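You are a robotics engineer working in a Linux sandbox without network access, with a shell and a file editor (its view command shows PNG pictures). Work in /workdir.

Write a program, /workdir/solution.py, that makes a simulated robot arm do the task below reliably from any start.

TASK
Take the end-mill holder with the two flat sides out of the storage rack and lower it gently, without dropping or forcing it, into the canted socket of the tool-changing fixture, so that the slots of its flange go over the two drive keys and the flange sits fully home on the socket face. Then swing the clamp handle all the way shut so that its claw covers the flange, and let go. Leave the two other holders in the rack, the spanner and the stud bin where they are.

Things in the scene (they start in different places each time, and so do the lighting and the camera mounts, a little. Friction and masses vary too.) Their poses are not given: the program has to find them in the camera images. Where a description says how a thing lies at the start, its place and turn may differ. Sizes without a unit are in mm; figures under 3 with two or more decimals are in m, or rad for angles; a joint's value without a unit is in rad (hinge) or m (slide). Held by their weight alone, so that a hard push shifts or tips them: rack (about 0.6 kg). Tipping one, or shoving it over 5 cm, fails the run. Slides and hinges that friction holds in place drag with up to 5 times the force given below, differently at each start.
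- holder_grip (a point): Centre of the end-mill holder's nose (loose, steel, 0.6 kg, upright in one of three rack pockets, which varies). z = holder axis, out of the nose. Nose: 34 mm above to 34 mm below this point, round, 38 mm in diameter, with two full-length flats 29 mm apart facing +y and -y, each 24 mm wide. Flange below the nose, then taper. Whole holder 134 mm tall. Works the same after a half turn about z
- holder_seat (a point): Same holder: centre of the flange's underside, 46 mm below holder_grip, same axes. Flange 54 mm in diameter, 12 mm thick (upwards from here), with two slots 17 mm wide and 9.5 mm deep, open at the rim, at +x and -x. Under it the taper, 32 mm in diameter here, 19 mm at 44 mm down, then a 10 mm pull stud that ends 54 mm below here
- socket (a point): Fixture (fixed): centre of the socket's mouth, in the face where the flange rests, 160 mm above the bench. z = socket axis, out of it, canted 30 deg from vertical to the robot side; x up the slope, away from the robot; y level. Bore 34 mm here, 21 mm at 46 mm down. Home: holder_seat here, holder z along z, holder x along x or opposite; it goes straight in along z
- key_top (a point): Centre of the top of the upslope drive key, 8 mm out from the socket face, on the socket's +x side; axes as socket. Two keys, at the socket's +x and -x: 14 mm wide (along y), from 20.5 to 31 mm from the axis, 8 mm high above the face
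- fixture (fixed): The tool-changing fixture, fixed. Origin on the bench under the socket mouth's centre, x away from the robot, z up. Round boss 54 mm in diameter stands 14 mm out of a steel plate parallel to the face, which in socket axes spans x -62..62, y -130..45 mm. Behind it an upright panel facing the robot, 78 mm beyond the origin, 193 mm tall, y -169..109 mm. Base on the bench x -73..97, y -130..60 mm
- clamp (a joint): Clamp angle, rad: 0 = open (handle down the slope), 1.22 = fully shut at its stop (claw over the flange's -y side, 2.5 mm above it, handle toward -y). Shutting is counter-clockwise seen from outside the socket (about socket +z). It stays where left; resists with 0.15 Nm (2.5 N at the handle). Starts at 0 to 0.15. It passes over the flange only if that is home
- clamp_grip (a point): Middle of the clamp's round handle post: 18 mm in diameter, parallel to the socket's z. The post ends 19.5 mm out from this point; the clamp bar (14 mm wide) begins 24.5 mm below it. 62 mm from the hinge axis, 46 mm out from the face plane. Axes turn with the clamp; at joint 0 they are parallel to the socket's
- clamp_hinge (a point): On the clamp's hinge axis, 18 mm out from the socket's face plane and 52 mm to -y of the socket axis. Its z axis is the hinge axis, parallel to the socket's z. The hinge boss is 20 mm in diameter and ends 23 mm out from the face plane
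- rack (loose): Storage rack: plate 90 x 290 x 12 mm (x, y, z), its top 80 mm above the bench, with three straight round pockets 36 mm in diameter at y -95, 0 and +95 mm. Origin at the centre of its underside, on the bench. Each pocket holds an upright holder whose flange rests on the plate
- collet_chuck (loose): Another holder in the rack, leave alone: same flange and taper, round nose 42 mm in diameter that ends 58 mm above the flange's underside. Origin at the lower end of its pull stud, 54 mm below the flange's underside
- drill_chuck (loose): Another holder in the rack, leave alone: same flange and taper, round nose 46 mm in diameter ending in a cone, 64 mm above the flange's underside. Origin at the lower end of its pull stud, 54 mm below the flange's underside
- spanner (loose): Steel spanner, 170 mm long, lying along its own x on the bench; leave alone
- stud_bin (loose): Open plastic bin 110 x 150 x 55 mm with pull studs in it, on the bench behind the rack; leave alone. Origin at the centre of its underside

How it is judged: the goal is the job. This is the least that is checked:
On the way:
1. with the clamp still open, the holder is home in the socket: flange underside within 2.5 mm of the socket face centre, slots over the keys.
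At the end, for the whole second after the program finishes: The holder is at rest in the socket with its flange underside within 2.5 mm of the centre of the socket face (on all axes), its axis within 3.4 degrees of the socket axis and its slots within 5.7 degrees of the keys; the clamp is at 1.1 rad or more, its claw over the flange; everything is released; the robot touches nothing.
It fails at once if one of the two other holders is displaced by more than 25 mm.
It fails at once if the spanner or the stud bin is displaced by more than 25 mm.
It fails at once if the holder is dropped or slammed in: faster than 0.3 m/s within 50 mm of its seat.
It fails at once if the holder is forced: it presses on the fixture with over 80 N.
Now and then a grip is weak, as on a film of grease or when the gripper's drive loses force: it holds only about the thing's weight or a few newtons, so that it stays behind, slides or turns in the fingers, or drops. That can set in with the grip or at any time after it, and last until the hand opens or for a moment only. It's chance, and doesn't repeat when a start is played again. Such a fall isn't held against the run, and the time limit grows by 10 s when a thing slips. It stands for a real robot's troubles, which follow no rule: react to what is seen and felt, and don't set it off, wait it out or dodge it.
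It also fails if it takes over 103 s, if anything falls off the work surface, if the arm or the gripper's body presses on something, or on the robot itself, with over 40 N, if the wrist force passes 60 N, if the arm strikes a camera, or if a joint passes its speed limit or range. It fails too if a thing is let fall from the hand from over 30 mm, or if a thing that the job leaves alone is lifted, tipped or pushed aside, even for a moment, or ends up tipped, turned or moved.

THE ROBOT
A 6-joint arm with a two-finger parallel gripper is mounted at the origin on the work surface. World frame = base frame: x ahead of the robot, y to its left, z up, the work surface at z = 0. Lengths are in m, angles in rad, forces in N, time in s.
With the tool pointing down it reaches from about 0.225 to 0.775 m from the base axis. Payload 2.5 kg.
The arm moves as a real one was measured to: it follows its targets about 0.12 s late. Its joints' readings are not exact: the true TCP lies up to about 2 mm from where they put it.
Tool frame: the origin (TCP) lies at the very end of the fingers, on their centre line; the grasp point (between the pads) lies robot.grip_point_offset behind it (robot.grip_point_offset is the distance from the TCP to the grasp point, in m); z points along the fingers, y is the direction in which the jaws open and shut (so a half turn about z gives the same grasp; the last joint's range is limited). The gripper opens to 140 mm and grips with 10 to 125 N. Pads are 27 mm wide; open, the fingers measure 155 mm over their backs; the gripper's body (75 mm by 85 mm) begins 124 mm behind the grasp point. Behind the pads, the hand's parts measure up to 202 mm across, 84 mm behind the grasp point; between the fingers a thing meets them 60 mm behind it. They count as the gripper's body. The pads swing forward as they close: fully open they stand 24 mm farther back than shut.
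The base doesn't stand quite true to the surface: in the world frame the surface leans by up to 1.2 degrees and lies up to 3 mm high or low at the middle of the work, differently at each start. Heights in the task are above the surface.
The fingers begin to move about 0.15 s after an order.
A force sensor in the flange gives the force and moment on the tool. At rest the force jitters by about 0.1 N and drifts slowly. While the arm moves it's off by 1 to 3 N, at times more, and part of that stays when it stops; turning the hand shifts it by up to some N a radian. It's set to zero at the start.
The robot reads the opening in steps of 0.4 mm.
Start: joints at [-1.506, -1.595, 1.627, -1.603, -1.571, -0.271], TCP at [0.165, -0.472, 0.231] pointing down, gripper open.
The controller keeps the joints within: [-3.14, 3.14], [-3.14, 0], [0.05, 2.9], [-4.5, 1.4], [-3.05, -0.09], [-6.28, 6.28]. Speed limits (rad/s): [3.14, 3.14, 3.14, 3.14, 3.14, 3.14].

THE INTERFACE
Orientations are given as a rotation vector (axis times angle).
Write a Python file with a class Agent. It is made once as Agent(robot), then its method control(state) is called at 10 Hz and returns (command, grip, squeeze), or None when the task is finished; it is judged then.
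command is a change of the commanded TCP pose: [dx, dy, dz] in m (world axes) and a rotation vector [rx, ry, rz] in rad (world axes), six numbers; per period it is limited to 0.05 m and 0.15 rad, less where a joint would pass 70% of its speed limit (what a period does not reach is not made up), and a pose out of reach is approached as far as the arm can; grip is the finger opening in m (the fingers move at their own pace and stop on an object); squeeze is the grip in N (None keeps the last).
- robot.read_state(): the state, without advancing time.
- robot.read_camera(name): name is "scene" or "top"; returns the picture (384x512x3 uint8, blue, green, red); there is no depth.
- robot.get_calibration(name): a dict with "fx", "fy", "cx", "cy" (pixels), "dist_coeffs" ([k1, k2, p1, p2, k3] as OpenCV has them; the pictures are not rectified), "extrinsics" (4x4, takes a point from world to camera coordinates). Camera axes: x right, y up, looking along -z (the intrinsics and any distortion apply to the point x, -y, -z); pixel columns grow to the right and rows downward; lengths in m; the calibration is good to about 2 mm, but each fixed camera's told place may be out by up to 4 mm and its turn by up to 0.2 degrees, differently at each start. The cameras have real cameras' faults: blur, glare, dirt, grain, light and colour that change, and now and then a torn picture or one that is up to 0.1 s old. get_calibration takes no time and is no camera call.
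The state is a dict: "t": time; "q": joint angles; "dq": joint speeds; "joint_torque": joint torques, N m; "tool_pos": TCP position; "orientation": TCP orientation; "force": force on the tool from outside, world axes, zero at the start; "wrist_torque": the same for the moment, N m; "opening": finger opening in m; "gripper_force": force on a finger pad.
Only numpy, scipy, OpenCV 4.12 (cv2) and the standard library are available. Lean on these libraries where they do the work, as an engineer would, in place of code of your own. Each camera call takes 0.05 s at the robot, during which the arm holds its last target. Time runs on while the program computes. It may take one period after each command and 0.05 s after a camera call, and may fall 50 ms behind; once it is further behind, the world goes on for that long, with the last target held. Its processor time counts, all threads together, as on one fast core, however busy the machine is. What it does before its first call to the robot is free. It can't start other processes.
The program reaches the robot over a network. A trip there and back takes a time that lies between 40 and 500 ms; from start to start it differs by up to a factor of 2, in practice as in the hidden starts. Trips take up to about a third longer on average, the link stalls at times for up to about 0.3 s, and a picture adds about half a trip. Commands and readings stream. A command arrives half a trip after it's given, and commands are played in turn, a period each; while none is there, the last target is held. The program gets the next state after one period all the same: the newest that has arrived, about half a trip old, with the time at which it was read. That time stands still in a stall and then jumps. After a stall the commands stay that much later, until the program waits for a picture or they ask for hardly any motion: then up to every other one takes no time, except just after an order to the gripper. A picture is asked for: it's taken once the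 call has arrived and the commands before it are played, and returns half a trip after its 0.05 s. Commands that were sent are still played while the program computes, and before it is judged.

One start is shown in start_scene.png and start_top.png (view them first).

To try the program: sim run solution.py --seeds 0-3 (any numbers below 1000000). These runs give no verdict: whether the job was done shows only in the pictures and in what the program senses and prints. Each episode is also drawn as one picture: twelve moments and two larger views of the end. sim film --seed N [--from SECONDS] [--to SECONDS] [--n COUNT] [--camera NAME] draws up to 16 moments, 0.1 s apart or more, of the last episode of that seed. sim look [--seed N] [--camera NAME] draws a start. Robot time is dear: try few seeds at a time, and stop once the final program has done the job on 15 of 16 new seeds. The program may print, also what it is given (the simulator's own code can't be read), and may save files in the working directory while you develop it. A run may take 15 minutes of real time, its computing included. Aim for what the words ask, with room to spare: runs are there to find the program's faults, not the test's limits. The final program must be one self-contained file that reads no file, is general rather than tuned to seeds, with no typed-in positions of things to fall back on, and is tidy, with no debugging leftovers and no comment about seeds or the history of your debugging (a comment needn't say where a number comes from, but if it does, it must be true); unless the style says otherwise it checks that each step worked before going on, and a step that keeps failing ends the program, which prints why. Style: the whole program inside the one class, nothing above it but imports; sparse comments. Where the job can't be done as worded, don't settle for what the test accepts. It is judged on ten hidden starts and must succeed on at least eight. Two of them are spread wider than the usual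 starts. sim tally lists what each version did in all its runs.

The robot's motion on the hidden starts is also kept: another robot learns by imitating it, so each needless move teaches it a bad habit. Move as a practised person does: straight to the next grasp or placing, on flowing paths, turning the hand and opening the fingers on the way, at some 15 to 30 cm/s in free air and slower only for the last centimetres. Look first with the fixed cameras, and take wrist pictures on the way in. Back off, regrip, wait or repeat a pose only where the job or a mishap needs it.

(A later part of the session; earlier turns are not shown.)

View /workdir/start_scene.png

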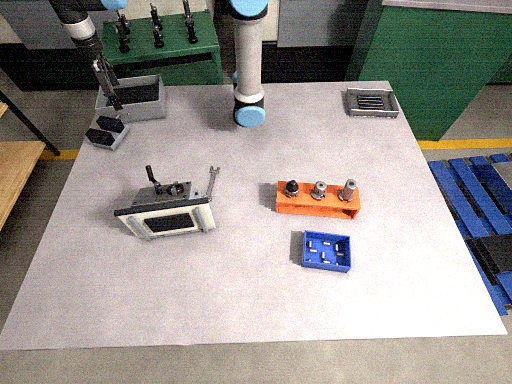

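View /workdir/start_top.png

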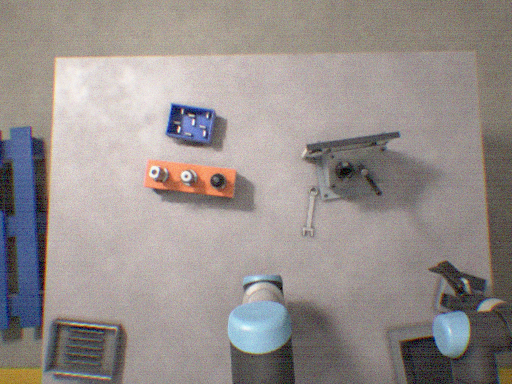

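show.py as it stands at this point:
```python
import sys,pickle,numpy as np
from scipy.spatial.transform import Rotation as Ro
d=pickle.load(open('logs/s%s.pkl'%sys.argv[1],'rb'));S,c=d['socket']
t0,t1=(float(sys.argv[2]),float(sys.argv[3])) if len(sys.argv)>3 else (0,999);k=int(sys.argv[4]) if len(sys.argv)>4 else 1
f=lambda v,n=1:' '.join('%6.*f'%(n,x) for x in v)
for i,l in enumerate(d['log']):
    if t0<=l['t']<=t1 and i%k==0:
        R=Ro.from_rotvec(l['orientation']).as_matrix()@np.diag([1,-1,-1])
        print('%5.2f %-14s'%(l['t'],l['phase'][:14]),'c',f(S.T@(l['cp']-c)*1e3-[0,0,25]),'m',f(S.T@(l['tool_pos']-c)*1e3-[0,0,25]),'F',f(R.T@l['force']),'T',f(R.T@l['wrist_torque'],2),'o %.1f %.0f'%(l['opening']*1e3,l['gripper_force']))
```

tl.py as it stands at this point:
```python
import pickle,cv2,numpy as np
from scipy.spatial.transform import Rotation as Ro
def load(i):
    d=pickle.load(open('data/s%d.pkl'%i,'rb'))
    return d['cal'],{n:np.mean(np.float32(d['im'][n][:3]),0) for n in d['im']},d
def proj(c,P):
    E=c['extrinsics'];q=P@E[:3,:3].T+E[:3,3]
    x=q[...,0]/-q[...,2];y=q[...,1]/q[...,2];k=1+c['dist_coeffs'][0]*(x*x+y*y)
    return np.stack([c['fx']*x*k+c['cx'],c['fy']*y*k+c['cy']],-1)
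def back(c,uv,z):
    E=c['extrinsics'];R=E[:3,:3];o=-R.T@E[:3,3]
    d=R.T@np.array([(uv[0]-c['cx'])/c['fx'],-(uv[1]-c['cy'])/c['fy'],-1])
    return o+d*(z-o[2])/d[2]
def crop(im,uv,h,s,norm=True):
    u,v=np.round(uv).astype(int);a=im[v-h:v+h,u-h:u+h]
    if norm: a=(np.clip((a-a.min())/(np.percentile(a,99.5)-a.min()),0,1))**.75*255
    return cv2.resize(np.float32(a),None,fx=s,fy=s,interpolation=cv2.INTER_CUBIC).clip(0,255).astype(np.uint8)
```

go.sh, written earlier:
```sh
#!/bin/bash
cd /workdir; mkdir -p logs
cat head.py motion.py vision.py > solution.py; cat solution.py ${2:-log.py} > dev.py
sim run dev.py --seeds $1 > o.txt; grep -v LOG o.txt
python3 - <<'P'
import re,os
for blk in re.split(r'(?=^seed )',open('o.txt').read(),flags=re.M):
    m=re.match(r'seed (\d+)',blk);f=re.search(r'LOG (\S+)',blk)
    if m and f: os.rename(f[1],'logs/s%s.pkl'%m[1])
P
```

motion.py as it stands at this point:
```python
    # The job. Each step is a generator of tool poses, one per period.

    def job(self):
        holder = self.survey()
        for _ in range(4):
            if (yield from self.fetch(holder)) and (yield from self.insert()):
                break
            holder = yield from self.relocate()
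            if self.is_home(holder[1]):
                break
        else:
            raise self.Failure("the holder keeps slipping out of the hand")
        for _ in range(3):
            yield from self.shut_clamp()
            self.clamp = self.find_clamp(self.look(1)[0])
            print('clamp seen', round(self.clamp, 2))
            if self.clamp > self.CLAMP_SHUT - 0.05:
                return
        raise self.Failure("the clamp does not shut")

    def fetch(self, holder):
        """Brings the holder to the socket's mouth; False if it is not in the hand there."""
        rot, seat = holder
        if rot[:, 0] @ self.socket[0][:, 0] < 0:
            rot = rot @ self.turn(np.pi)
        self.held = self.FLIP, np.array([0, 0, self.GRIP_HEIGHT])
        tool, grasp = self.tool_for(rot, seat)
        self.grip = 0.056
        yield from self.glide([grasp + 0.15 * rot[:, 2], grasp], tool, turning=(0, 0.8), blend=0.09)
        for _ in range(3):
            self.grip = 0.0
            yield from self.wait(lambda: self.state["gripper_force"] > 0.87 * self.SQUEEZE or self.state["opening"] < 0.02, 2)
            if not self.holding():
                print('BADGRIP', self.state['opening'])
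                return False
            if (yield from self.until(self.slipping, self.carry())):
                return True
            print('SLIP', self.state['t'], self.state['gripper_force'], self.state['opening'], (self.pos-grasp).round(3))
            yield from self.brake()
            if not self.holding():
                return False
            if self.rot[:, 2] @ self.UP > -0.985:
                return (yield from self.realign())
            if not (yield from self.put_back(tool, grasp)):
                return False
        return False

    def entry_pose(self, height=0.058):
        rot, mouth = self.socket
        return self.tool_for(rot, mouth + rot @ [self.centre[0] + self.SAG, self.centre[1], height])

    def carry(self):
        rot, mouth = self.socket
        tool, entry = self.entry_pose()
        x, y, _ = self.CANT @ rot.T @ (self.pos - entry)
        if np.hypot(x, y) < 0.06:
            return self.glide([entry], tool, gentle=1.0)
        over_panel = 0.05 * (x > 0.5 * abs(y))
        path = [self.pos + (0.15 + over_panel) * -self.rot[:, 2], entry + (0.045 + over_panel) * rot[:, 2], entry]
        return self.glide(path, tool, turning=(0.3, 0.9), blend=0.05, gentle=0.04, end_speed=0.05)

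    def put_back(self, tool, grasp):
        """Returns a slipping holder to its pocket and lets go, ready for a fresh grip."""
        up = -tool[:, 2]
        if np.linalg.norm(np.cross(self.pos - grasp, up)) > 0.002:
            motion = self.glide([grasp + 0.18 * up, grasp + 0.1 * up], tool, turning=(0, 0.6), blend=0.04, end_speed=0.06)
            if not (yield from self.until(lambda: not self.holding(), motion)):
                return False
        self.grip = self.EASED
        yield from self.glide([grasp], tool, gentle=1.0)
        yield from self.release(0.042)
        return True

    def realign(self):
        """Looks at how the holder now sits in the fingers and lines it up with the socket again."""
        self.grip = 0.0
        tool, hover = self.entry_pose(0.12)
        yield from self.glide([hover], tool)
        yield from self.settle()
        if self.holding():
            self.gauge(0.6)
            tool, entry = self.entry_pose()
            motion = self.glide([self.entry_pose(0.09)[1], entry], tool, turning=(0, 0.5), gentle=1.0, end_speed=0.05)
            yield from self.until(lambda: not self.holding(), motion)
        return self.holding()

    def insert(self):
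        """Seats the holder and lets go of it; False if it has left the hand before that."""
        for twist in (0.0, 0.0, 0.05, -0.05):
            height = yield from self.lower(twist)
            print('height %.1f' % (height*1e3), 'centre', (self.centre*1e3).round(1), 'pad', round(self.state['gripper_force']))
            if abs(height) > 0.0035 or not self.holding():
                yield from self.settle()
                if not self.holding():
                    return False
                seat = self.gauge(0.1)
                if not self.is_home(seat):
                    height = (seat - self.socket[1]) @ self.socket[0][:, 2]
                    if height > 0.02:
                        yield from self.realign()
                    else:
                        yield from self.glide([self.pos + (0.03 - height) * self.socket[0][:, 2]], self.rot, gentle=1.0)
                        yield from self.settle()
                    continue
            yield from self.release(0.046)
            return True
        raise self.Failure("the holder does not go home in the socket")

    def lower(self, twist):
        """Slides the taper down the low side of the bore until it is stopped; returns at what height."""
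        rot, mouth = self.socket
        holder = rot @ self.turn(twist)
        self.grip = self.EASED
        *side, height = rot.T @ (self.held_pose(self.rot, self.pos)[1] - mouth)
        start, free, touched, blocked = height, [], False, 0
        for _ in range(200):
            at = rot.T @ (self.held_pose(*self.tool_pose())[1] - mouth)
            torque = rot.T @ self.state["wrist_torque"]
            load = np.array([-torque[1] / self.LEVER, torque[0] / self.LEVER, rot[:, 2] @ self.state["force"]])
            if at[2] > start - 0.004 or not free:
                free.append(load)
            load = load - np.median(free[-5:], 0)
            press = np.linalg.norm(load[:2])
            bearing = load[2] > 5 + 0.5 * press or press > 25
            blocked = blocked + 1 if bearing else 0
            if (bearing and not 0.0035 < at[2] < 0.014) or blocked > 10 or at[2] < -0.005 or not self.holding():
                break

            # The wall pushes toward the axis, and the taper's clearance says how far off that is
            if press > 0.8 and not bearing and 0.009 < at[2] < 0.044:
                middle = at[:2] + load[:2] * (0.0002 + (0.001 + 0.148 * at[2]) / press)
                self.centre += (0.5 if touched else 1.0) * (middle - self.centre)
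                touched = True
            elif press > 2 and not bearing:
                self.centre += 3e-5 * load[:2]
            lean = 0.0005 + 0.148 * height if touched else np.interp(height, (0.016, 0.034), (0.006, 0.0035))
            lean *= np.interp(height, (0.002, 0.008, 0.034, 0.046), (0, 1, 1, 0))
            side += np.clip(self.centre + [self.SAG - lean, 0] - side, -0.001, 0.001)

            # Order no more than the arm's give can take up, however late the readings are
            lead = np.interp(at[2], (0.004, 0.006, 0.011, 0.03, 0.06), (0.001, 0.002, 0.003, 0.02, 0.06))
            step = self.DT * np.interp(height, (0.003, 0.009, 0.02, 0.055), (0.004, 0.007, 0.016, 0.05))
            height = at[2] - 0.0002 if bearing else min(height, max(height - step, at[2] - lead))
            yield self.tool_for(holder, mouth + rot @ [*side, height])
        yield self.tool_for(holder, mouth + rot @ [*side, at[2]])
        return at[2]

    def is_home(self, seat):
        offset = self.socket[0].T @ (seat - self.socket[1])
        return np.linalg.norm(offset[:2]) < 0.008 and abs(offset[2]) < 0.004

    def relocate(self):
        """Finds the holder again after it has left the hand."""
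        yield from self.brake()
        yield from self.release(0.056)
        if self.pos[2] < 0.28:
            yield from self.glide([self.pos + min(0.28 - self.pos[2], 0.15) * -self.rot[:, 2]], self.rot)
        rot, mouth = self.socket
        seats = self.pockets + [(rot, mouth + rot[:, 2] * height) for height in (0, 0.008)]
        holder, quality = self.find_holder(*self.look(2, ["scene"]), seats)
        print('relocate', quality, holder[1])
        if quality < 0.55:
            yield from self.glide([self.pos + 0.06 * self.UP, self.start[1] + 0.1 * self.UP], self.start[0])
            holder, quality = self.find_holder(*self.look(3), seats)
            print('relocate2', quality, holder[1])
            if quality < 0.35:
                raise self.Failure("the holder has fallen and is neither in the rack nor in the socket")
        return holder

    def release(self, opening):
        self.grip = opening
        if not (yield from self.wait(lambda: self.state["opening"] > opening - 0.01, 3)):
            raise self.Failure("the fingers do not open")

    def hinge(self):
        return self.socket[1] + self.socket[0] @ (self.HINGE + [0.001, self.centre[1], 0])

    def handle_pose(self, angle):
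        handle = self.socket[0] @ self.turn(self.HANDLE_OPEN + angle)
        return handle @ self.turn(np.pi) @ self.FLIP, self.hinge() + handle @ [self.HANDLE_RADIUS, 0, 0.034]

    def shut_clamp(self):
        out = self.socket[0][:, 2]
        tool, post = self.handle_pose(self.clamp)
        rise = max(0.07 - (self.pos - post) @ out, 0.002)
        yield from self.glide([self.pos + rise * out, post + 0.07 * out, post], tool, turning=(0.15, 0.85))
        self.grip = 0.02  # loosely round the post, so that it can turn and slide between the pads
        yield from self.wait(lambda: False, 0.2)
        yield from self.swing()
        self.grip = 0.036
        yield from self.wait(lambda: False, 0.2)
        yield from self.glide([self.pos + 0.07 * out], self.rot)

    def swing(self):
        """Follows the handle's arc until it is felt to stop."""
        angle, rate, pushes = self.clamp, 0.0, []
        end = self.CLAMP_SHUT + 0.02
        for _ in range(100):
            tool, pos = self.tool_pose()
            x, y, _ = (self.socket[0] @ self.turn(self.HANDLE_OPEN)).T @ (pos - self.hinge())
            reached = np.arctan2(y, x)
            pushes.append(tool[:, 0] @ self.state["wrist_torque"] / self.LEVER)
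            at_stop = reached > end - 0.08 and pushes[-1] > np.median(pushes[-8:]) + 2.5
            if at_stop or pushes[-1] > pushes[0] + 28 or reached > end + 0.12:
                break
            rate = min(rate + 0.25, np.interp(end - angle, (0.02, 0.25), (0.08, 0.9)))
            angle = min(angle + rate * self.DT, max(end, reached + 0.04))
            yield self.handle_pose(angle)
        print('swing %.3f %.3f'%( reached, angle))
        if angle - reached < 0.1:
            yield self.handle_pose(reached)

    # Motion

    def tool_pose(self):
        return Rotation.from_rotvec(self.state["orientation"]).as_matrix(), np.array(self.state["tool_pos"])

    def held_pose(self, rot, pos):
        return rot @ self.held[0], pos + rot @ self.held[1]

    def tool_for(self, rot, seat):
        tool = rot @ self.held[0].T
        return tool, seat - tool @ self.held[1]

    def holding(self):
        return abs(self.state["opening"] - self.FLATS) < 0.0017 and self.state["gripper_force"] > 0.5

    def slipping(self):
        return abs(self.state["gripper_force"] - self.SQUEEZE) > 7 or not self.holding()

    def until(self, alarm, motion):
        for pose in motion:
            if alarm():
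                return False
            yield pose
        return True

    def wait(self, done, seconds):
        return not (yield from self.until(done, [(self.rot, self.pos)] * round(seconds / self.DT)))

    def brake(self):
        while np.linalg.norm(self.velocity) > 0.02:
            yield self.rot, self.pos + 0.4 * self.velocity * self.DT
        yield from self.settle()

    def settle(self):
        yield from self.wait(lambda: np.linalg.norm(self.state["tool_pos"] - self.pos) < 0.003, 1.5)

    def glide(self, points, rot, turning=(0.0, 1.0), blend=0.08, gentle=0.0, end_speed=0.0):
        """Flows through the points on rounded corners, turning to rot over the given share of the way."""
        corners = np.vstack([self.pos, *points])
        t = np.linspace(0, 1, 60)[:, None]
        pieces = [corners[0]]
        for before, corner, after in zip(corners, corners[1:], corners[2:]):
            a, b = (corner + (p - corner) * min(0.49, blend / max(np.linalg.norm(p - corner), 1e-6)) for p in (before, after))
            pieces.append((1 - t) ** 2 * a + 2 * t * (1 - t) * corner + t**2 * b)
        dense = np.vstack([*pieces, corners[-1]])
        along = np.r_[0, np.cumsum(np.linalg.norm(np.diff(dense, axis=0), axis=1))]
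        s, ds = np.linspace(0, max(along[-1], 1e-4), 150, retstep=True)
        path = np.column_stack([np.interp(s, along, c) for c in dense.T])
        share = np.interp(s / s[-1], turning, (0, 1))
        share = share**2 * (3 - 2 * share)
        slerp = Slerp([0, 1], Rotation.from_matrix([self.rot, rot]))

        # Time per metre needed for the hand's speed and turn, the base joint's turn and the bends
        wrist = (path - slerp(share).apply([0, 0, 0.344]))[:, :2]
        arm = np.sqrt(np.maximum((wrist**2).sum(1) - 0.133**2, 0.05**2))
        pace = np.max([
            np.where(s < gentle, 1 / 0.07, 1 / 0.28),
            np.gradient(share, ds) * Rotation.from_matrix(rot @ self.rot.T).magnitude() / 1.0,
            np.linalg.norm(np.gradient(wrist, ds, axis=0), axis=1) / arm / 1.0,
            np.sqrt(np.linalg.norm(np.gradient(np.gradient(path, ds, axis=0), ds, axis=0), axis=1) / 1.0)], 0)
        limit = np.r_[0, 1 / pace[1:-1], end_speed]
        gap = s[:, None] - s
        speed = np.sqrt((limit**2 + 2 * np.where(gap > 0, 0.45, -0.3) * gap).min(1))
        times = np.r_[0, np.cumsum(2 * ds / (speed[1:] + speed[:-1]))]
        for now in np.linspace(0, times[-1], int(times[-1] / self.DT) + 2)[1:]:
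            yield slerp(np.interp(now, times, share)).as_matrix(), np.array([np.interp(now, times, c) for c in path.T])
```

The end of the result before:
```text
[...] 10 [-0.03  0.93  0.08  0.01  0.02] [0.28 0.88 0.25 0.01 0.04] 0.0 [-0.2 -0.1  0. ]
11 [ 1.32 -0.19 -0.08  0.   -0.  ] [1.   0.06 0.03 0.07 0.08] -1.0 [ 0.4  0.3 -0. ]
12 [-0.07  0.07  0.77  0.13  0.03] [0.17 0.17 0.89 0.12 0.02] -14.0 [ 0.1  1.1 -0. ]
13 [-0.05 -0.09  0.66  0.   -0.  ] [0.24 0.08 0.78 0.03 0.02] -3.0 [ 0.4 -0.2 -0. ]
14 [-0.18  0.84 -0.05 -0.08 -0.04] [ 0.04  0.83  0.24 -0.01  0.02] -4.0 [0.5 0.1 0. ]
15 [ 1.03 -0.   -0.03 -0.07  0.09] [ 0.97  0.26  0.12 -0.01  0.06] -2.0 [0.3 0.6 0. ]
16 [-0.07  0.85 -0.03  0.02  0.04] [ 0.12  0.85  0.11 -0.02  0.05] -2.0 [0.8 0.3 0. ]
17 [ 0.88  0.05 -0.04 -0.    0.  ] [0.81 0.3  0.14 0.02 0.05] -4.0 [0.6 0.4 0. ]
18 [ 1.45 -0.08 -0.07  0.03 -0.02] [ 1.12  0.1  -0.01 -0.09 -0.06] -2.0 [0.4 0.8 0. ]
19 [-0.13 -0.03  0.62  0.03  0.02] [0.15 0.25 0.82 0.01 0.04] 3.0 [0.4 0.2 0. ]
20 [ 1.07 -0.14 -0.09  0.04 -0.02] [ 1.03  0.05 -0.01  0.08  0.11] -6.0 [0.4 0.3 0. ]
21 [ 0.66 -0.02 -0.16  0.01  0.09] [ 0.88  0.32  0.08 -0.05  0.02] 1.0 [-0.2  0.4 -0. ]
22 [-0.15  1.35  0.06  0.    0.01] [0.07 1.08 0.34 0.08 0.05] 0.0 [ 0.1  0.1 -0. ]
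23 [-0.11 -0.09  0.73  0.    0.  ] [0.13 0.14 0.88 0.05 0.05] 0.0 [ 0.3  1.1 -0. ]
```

```bash
cd /workdir; sed -i 's/if quality < 0.55:/if quality < 0.35:/' motion.py; cat log.py - > exp2.py <<'E'
    CASES=[(0.015,0.12,True),(0.012,0.0,False),(0.028,0.25,True),(0.028,0.02,False)]
    def case(s):
        if not hasattr(s,'_c'):
            for k in range(99):
                try: os.close(os.open('/workdir/logs/case%d'%k,os.O_CREAT|os.O_EXCL)); break
                except FileExistsError: pass
            s._c=s.CASES[k%len(s.CASES)]; s.first=True; s.fired=False; print('CASE',s._c)
        return s._c
    def tool_for(s,rot,seat):
        slide,tilt,_=s.case()
        if s.first:
            s.first=False
            hand=rot@Rotation.from_euler('y',-tilt).as_matrix()
            s.up=rot[:,2]
            return hand@s.FLIP, seat+rot[:,2]*(0.05+slide)-hand[:,2]*0.025
        return Base.tool_for(s,rot,seat)
    def carry(s):
        rot,mouth=s.socket; tool,entry=s.entry_pose()
        return s.glide([s.pos+0.17*s.up, entry+0.045*rot[:,2], entry], tool, turning=(0.3,0.9), blend=0.05, gentle=0.04, end_speed=0.05)
    def slipping(s):
        if s.case()[2] and not s.fired and s.rot[2,2]>-0.91: s.fired=True; return True
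        return Base.slipping(s)
E
rm -f logs/case*; ./go.sh 14-17 exp2.py
```

```text
seed 14: ran (24.82 s, 2.05 s of it while the program computed)
  peaks (forces smoothed over 0.04 s; joint_speed as a share of its limit): {'wrist_N': 41.09, 'joint_speed': 0.43}
  printed:
    scores [0.64 0.85 0.82] socket [ 0.6482 -0.207   0.1646] holder [0.5774 0.1126 0.08  ] 14.4 clamp 0.065
    CASE (0.012, 0.0, False)
    height 10.5 centre [ 1.4 -2.2] pad 22
    gauge 0.29 [-0.02   0.011  0.001] [ 1.5 -1.3 -0.4]
    swing 1.247 1.285
    clamp seen 1.2
seed 15: ran (19.58 s, 2.13 s of it while the program computed)
  peaks (forces smoothed over 0.04 s; joint_speed as a share of its limit): {'wrist_N': 6.93, 'joint_speed': 0.28}
  printed:
    scores [0.73 0.89 0.98] socket [ 0.5711 -0.1457  0.158 ] holder [0.4363 0.117  0.0803] 18.8 clamp 0.125
    CASE (0.015, 0.12, True)
    SLIP 9.8333 44.35054329223931 0.027602 [ 0.047 -0.18   0.156]
    relocate 0.25156893879442155 [0.43606084 0.11813455 0.08033109]
    relocate2 0.3395572818636432 [0.43445989 0.11722853 0.08031975]
    Stopped: the holder has fallen and is neither in the rack nor in the socket
seed 16: ran (35.25 s, 1.97 s of it while the program computed)
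  peaks (forces smoothed over 0.04 s; joint_speed as a share of its limit): {'wrist_N': 27.46, 'joint_speed': 0.45}
  printed:
    scores [0.53 0.84 0.85] socket [ 0.6585 -0.1235  0.1594] holder [0.567  0.1964 0.0774] -13.6 clamp 0.155
    CASE (0.028, 0.02, False)
    height 28.5 centre [6.4 0.3] pad 11
    gauge 0.26 [ 0.08   0.019 -0.002] [-3.6 -1.6  9.2]
    height 1.6 centre [-0.8  0.3] pad 11
    swing 1.310 1.349
    clamp seen 1.23
seed 17: ran (20.96 s, 2.03 s of it while the program computed)
  peaks (forces smoothed over 0.04 s; joint_speed as a share of its limit): {'wrist_N': 11.15, 'joint_speed': 0.25}
  printed:
    scores [0.64 0.86 0.82] socket [ 0.5489 -0.1698  0.1565] holder [0.4984 0.1407 0.081 ] 2.3 clamp 0.05
    CASE (0.028, 0.25, True)
    SLIP 8.6167 45.9458590624854 0.027229 [-0.    -0.     0.008]
    relocate 0.041395263899883114 [0.48976679 0.23586164 0.08252974]
    relocate2 0.06605715890955478 [ 0.54405697 -0.16870311  0.16290941]
    Stopped: the holder has fallen and is neither in the rack nor in the socket
seed 14 drawn, picture: /workdir/pics/film_43_14.png
seed 15 drawn, picture: /workdir/pics/film_43_15.png
seed 16 drawn, picture: /workdir/pics/film_43_16.png
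seed 17 drawn, picture: /workdir/pics/film_43_17.png
4 run
```

```bash
cd /workdir; python3 show.py 15 7.8 10.5|cut -c1-20,45-; python3 show.py 17 7.8 10.5|cut -c1-20,45-;python3 show.py 16 12 27 3;  python3 show.py 14 12 16 2; python3 - <<'E'
from tl import *
R=[]
for s,c in((15,[.436,.117,.08]),(17,[.498,.14,.08]),(14,None),(16,None)):
    d=pickle.load(open('logs/s%d.pkl'%s,'rb'));S,c0=d['socket'];r=[]
    ks=sorted({p[0] for p in d['pics']})
    for k,n in ((ks[1],'scene'),(ks[-1],'top')):
        im=np.mean([np.float32(p[2]) for p in d['pics'] if p[0]==k and p[1]==n],0)
        r.append(crop(im,proj(d['cams'][n],np.array(c or c0)+S[:,2]*.03),40,6))
    R.append(np.vstack(r))
cv2.imwrite('pics/a.png',np.hstack(R))
E
```

View /workdir/pics/a.png

```text
 7.83 fetch/until   m -120.1  269.9   -1.9 F   -2.4   -0.4    3.9 T  -0.13   0.04   0.04 o 27.6 45
 7.95 fetch/until   m -120.1  269.9   -1.9 F   -2.3   -0.5    3.9 T  -0.11   0.03   0.04 o 27.6 45
 8.05 fetch/until   m -120.0  269.9   -1.9 F   -2.3   -0.3    3.7 T  -0.10   0.02   0.05 o 27.6 45
 8.12 fetch/until   m -120.1  269.9   -1.9 F   -2.1   -0.3    3.6 T  -0.09   0.02   0.04 o 27.6 45
 8.24 fetch/until   m -120.2  269.9   -1.7 F   -2.5    0.3   -3.7 T   0.03   0.15   0.04 o 27.6 44
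 8.33 fetch/until   m -120.0  270.0   -0.3 F   -3.4    0.0   -6.1 T   0.02   0.40   0.03 o 27.6 44
 8.44 fetch/until   m -117.5  270.0    4.0 F   -3.1   -0.6   -5.9 T   0.02   0.38   0.03 o 27.6 44
 8.53 fetch/until   m -114.6  270.0    9.0 F   -3.2   -0.1   -5.2 T   0.01   0.36   0.03 o 27.6 44
 8.63 fetch/until   m -111.1  270.0   14.8 F   -2.8    0.5   -5.3 T   0.01   0.38   0.04 o 27.6 44
 8.73 fetch/until   m -107.7  270.0   20.7 F   -2.4    0.2   -5.3 T   0.01   0.38   0.04 o 27.6 44
 8.82 fetch/until   m -104.9  270.0   25.7 F   -3.6    0.2   -6.1 T   0.00   0.37   0.05 o 27.6 44
 8.92 fetch/until   m -101.0  270.0   32.4 F   -3.2   -0.8   -6.0 T   0.02   0.39   0.03 o 27.6 44
 9.02 fetch/until   m  -95.8  270.0   41.5 F   -3.1   -0.3   -6.4 T   0.02   0.39   0.04 o 27.6 44
 9.10 fetch/until   m  -89.8  270.0   51.7 F   -2.4    0.0   -6.0 T   0.00   0.38   0.03 o 27.6 44
 9.18 fetch/until   m  -83.1  270.0   63.1 F   -2.5    0.4   -5.4 T  -0.00   0.38   0.05 o 27.6 44
 9.18 fetch/until   m  -83.1  270.0   63.1 F   -2.5    0.4   -5.4 T  -0.00   0.38   0.05 o 27.6 44
 9.45 fetch/until   m  -52.6  266.9  113.8 F   -3.8    1.4   -5.0 T   0.22   0.31   0.03 o 27.6 44
 9.54 fetch/until   m  -44.4  261.7  125.8 F   -2.4   -0.7   -2.4 T  -0.23   0.28   0.04 o 27.6 44
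 9.64 fetch/until   m  -40.8  257.2  131.1 F   -4.0    2.2   -5.5 T   0.40   0.45   0.04 o 27.6 44
 9.72 fetch/until   m  -36.0  247.1  135.1 F   -2.9    1.8   -3.3 T   0.34   0.33   0.05 o 27.6 44
 9.83 fetch/brake   m  -30.2  226.2  136.3 F   -2.2    0.6   -3.8 T   0.21   0.45   0.04 o 27.6 44
 9.94 fetch/brake   m  -25.8  199.9  133.3 F   -2.6    0.9   -4.5 T   0.08   0.67   0.04 o 27.6 44
10.04 fetch/brake   m  -22.2  173.7  129.2 F   -2.4    0.3   -4.5 T   0.05   0.87   0.05 o 27.6 44
10.14 fetch/brake   m  -18.5  147.1  125.0 F   -4.5   -0.8   -3.1 T   0.03   1.11   0.05 o 27.6 44
10.20 fetch/brake   m  -16.4  131.6  122.6 F   -4.4    0.3   -4.2 T  -0.00   1.30   0.04 o 27.6 44
10.33 fetch/brake   m  -12.3   97.9  117.3 F   -6.2   -3.1   -6.0 T  -0.57   1.75   0.03 o 27.2 52
10.45 fetch/brake   m  -10.2   81.5  115.2 F   -4.3   -2.0   -4.2 T  -0.24   1.58   0.03 o 27.2 52
 7.81 fetch/wait    m  -59.8  306.6   -0.2 F   -1.2   -1.1   -0.7 T   0.01   0.47  -0.03 o 56.0 0
 7.92 fetch/wait    m  -64.7  306.6   -8.5 F   -0.9   -0.3   -0.2 T  -0.01   0.48  -0.02 o 56.0 0
 8.02 fetch/wait    m  -66.8  306.6  -12.2 F   -0.9   -2.0    0.3 T   0.02   0.47  -0.02 o 56.0 0
 8.10 fetch/wait    m  -68.0  306.6  -14.5 F   -0.9   -1.4    0.5 T   0.01   0.46  -0.02 o 56.0 0
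 8.22 fetch/wait    m  -68.8  306.6  -15.8 F   -0.8   -1.4    0.6 T   0.01   0.46  -0.01 o 51.8 0
 8.31 fetch/wait    m  -68.8  306.3  -16.0 F   -1.0  -12.5    5.6 T  -1.95   0.53   0.04 o 29.5 3
 8.42 fetch/until   m  -68.5  306.6  -15.9 F   -1.3   -1.9    4.2 T  -0.00   0.46  -0.03 o 27.6 46
 8.47 fetch/until   m  -68.5  306.6  -15.9 F   -1.3   -1.8    4.3 T   0.01   0.46  -0.03 o 27.6 46
 8.62 fetch/brake   m  -68.6  306.6  -15.9 F   -0.9   -1.6    3.6 T   0.00   0.46  -0.05 o 27.2 46
 8.72 fetch/brake   m  -68.6  306.6  -16.0 F   -0.2   -1.2    2.1 T  -0.00   0.20  -0.05 o 28.0 31
 8.82 fetch/brake   m  -68.7  306.6  -16.0 F   -0.4   -1.3    2.1 T  -0.00   0.23  -0.05 o 28.0 30
 8.91 fetch/brake   m  -68.7  306.6  -15.9 F   -0.1   -1.3   -1.4 T  -0.01   0.13  -0.04 o 28.0 30
 9.01 fetch/brake   m  -68.3  306.5  -14.6 F   -1.3   -1.8   -3.1 T  -0.07   0.56  -0.03 o 28.0 29
 9.10 fetch/brake   m  -66.4  306.5  -11.4 F   -1.5   -2.4   -2.2 T  -0.12   0.58  -0.03 o 28.0 26
 9.22 fetch/realig  m  -64.3  306.5   -8.1 F   -1.6   -0.9   -2.0 T  -0.16   0.54  -0.05 o 28.0 24
 9.32 fetch/realig  m  -63.6  306.5   -6.7 F   -1.4   -1.5   -2.0 T  -0.15   0.54  -0.04 o 27.6 27
 9.38 fetch/realig  m  -63.4  306.5   -6.4 F   -1.5   -1.7   -1.9 T  -0.15   0.52  -0.03 o 27.6 29
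 9.52 fetch/realig  m  -63.3  306.5   -6.2 F   -1.3   -1.5   -2.5 T  -0.16   0.43  -0.04 o 27.6 29
 9.61 fetch/realig  m  -63.3  306.4   -6.2 F   -1.2   -0.5   -2.6 T   0.17   0.36  -0.05 o 27.6 29
 9.70 fetch/realig  m  -63.2  305.5   -5.7 F   -1.5    0.5   -3.0 T   0.62   0.50  -0.02 o 27.6 29
 9.82 fetch/realig  m  -62.5  300.6   -3.6 F   -1.6    6.6   -8.2 T   3.05   0.43  -0.16 o 26.5 49
 9.93 fetch/realig  m  -61.1  292.3   -0.4 F   -1.7    4.6   -8.0 T   2.03   0.85  -0.14 o 26.5 49
10.03 fetch/realig  m  -58.5  280.3    4.5 F   -3.4    4.5   -6.4 T   1.90   0.87  -0.14 o 26.5 49
10.12 fetch/realig  m  -55.5  266.7   10.1 F   -3.4    1.9   -6.5 T   1.12   1.01  -0.10 o 26.5 50
10.22 fetch/realig  m  -51.8  249.4   17.2 F   -2.5    6.3   -7.9 T   2.72   0.95  -0.18 o 26.5 49
10.28 fetch/realig  m  -49.1  237.0   22.2 F   -2.4    4.5   -8.0 T   2.21   1.09  -0.14 o 26.5 49
10.38 fetch/realig  m  -44.3  215.1   31.1 F   -3.4    1.9   -6.2 T   1.89   1.23  -0.15 o 26.5 49
12.26 fetch/until    c    2.0   -0.0   64.5 m    7.6   85.4  107.7 F    1.2    2.5   -3.8 T  -0.07   1.51   0.02 o 27.6 44
12.52 insert/lower   c    2.0    0.0   48.2 m    3.4   28.3  101.9 F    0.5   -0.1   -3.6 T  -0.06   1.74   0.02 o 27.6 44
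12.83 insert/lower   c    0.4   -0.0   36.4 m    1.2    0.6   73.6 F    0.6    1.6   -4.4 T   0.01   1.73   0.03 o 27.6 44
13.10 insert/lower   c   -2.0   -0.0   27.7 m    1.4    0.1   54.3 F    1.7    1.3   -3.9 T   0.06   1.19   0.03 o 28.7 12
13.43 insert/lower   c   -0.3    0.4   21.3 m    1.1    0.1   39.8 F    3.8    2.0   -3.5 T   0.09   0.53   0.04 o 28.7 9
13.71 insert/lower   c    2.7    0.3   16.6 m   -1.3    0.1   30.9 F    4.4    1.4   -2.3 T   0.10   0.33   0.02 o 28.7 9
14.05 insert/settle  c    2.7    0.3   28.5 m    1.3    0.1   24.9 F    5.8    4.0   23.9 T   1.12  -0.02  -0.01 o 28.7 12
14.35 insert/settle  c    2.7    0.3   28.5 m    3.0   -0.0   19.3 F   -3.6    5.9   26.6 T   1.50   2.98   0.03 o 28.7 13
16.11 insert/glide   c    2.7    0.3   36.8 m    2.0    0.4   28.0 F    0.9    1.7   -4.5 T   0.07   1.62   0.02 o 28.7 10
16.39 insert/glide   c    2.7    0.3   49.2 m    2.0    0.4   28.0 F    0.8    1.6   -4.4 T   0.08   1.62   0.01 o 28.7 10
16.66 insert/settle  c    2.7    0.3   49.2 m    1.8    0.5   30.8 F    0.8    1.5   -5.6 T   0.09   1.71   0.02 o 28.7 10
17.01 insert/lower   c    0.2    0.3   46.9 m    2.1    0.4   47.4 F    0.4    1.9   -4.1 T   0.09   1.71   0.01 o 28.7 10
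17.30 insert/lower   c    3.2    0.3   40.5 m    2.0    0.4   48.8 F    0.6    1.8   -4.7 T   0.10   1.70   0.02 o 28.7 10
17.57 insert/lower   c    3.7    0.3   35.7 m    2.2    0.3   48.7 F    2.5    1.6   -4.5 T   0.09   1.46   0.01 o 28.7 10
17.90 insert/lower   c    0.7    0.2   32.1 m    1.2    0.4   42.4 F    0.4    1.4   -4.0 T   0.07   1.95   0.03 o 28.7 10
18.21 insert/lower   c   -2.3    0.1   29.2 m    3.1    0.4   36.9 F   -0.0    1.5   -3.6 T   0.06   2.13   0.02 o 28.7 10
18.48 insert/lower   c   -2.3    0.0   27.4 m    1.4    0.4   33.3 F    0.5    1.9   -3.6 T   0.08   1.94   0.01 o 28.7 10
18.80 insert/lower   c   -1.2    0.1   26.9 m   -1.7    0.3   29.9 F    2.0    1.4   -3.3 T   0.09   1.34   0.02 o 28.7 10
19.10 insert/lower   c    0.6    0.3   25.4 m   -2.3    0.2   27.9 F    4.3    2.0   -2.5 T   0.11   0.36   0.01 o 28.7 11
19.36 insert/lower   c    1.3    0.3   24.8 m   -2.1    0.2   27.2 F    4.5    2.1   -2.4 T   0.11   0.40   0.01 o 28.7 11
19.70 insert/lower   c    1.6    0.3   23.4 m   -0.6    0.4   25.5 F    0.8    1.8   -4.0 T   0.08   1.93   0.03 o 28.7 10
20.00 insert/lower   c    1.8    0.3   22.8 m    0.3    0.4   24.5 F    1.0    2.2   -4.3 T   0.09   1.91   0.02 o 28.7 10
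20.31 insert/lower   c    1.9    0.3   22.2 m    0.6    0.4   23.4 F    0.7    1.8   -3.5 T   0.07   2.10   0.03 o 28.7 10
20.62 insert/lower   c    2.1    0.3   21.3 m    1.0    0.4   22.3 F    0.5    1.5   -4.1 T   0.07   2.06   0.03 o 28.7 10
20.89 insert/lower   c    2.1    0.3   21.0 m    1.1    0.4   22.0 F    0.6    1.2   -3.9 T   0.05   2.09   0.03 o 28.7 10
21.17 insert/lower   c    2.2    0.3   20.2 m    1.1    0.4   21.2 F    0.3    1.7   -3.3 T   0.06   2.09   0.03 o 28.7 10
21.48 insert/lower   c    2.2    0.3   19.9 m    1.5    0.4   20.9 F    0.5    1.8   -1.5 T   0.18   1.95   0.02 o 28.7 11
21.80 insert/releas  c    2.2    0.3   20.7 m    2.0    0.4   20.5 F    2.2    2.5    3.3 T   0.45   1.53   0.00 o 28.7 11
22.12 insert/releas  c    2.2    0.3   20.7 m    2.5    0.3   20.3 F    2.7    3.5    7.1 T   0.69   1.26  -0.03 o 28.7 11
22.41 insert/releas  c    2.2    0.3   20.7 m    2.1    0.3   20.5 F    2.7    1.0   -2.1 T  -0.13   0.92   0.03 o 28.7 11
22.72 shut_c/glide   c    2.2    0.3   38.8 m    2.1    0.3   20.7 F    2.6    1.5   -0.1 T   0.07   0.99   0.01 o 45.9 0
23.01 shut_c/glide   c   -8.2  -15.0   74.8 m    2.1    0.3   20.7 F    2.6    1.8   -0.2 T   0.08   1.00   0.01 o 45.9 0
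23.27 shut_c/glide   c  -38.2  -59.3   76.8 m    2.0    0.4   26.4 F    3.7    0.8   -0.6 T   0.08   0.95   0.03 o 45.9 0
23.62 shut_c/glide   c  -53.3  -81.6   42.6 m   -1.5   -5.6   64.5 F    4.4    2.2    0.0 T   0.23   0.87   0.02 o 45.9 0
23.92 shut_c/glide   c  -53.3  -81.6   14.4 m  -27.6  -44.2   78.1 F    4.2    0.9    0.4 T   0.33   0.84   0.03 o 45.9 0
24.18 shut_c/wait    c  -53.3  -81.6    9.0 m  -49.3  -76.4   61.4 F    3.4    0.4    0.7 T   0.41   0.83   0.06 o 45.9 0
24.51 shut_c/swing   c  -50.9  -85.6    9.0 m  -53.4  -81.6   23.0 F    3.6    1.3   -0.2 T   0.52   0.69   0.04 o 45.9 0
24.82 shut_c/swing   c  -40.7  -97.6    9.0 m  -53.4  -81.6    9.5 F    4.6    1.3   -0.2 T   0.53   0.65   0.06 o 45.9 0
25.09 shut_c/swing   c  -26.9 -107.1    9.0 m  -52.6  -82.8    9.0 F    4.7    1.4    0.3 T   0.56   0.64   0.06 o 20.1 0
25.38 shut_c/swing   c  -11.1 -112.5    9.0 m  -46.4  -91.7    8.9 F    2.0    8.1    5.6 T   2.74   1.14   0.09 o 20.1 3
25.71 shut_c/swing   c   -1.3 -113.7    9.0 m  -33.3 -103.9    8.8 F    1.1    6.6    5.3 T   3.07   1.50   0.14 o 20.1 3
26.00 shut_c/swing   c    1.3 -113.7    9.0 m  -19.0 -111.4    8.8 F   -2.1    6.4    2.4 T   3.35   2.13   0.18 o 20.1 4
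26.32 shut_c/swing   c    2.1 -113.7    9.0 m   -5.0 -114.7    8.8 F   -2.4    5.9   -0.1 T   3.36   2.33   0.23 o 20.1 4
26.62 shut_c/swing   c    2.1 -113.7    9.0 m   -0.7 -114.9    8.8 F   -2.8    6.5   -0.5 T   3.32   2.23   0.21 o 20.1 4
26.92 shut_c/swing   c    3.2 -113.7    9.0 m    0.7 -114.9    8.8 F   -2.5    5.0   -0.7 T   3.25   2.18   0.24 o 20.1 4
12.01 insert/lower   c   -3.3   -0.0   19.6 m   -2.4    0.2   30.5 F   -2.6   -0.6   -6.0 T  -0.29   2.15  -0.02 o 28.7 28
12.18 insert/lower   c   -1.6   -2.0   16.6 m   -3.0   -0.2   26.2 F   -1.5   -1.9   -5.4 T  -0.95   1.59  -0.03 o 28.7 28
12.40 insert/lower   c   -0.8   -4.0   14.1 m   -3.2   -0.5   21.9 F    0.8   -3.5   -4.1 T  -1.37   0.72  -0.03 o 28.7 28
12.60 insert/lower   c   -0.3   -3.5   11.9 m   -2.8   -1.1   18.5 F    0.9   -2.1   -4.7 T  -0.91   0.85  -0.02 o 28.7 27
12.81 insert/lower   c    0.1   -1.5   10.1 m   -2.1   -2.6   15.2 F   -1.2    0.9   -5.4 T   0.12   1.54  -0.03 o 28.7 27
12.99 insert/lower   c    0.4   -1.9    8.6 m   -1.6   -3.5   12.8 F   -1.8    1.4   -5.2 T   0.16   1.73  -0.03 o 28.7 27
13.18 insert/lower   c    0.7   -2.2   10.6 m   -1.2   -2.9   10.8 F   -3.8    1.5   -0.8 T   0.08   2.44  -0.04 o 28.7 28
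13.39 insert/lower   c    0.3   -2.2   10.2 m    0.3   -2.4   10.4 F   -9.7    0.6   24.4 T   0.28   4.17  -0.00 o 28.7 30
13.61 insert/lower   c    0.4   -2.2   10.1 m    1.3   -2.7   10.3 F  -12.4    3.6   32.9 T   1.39   5.14   0.14 o 28.7 26
13.81 insert/lower   c    0.3   -2.2   10.3 m    0.5   -2.4   10.5 F   -1.4   -0.1    3.2 T  -0.03   1.45  -0.05 o 28.7 22
14.00 insert/lower   c    0.3   -2.2   10.3 m    0.4   -2.4   10.5 F   -2.4    0.2    6.8 T   0.16   1.79  -0.04 o 28.7 23
14.17 insert/lower   c    0.3   -2.2   10.5 m    0.4   -2.4   10.5 F   -2.2    0.4    5.3 T   0.12   1.68  -0.05 o 28.7 23
15.44 insert/releas  c    0.3   -2.2   10.5 m    0.3   -2.3   10.5 F   -1.4    0.1    2.1 T  -0.02   1.48  -0.05 o 28.7 22
15.63 insert/releas  c    0.3   -2.2   10.5 m    0.2   -2.3   10.5 F   -1.3   -0.1    2.1 T  -0.03   1.48  -0.05 o 28.7 22
15.86 shut_c/glide   c    0.3   -2.2   12.8 m    0.3   -2.2   10.5 F    0.4    0.6   -0.2 T   0.02   0.99  -0.02 o 45.5 0
```

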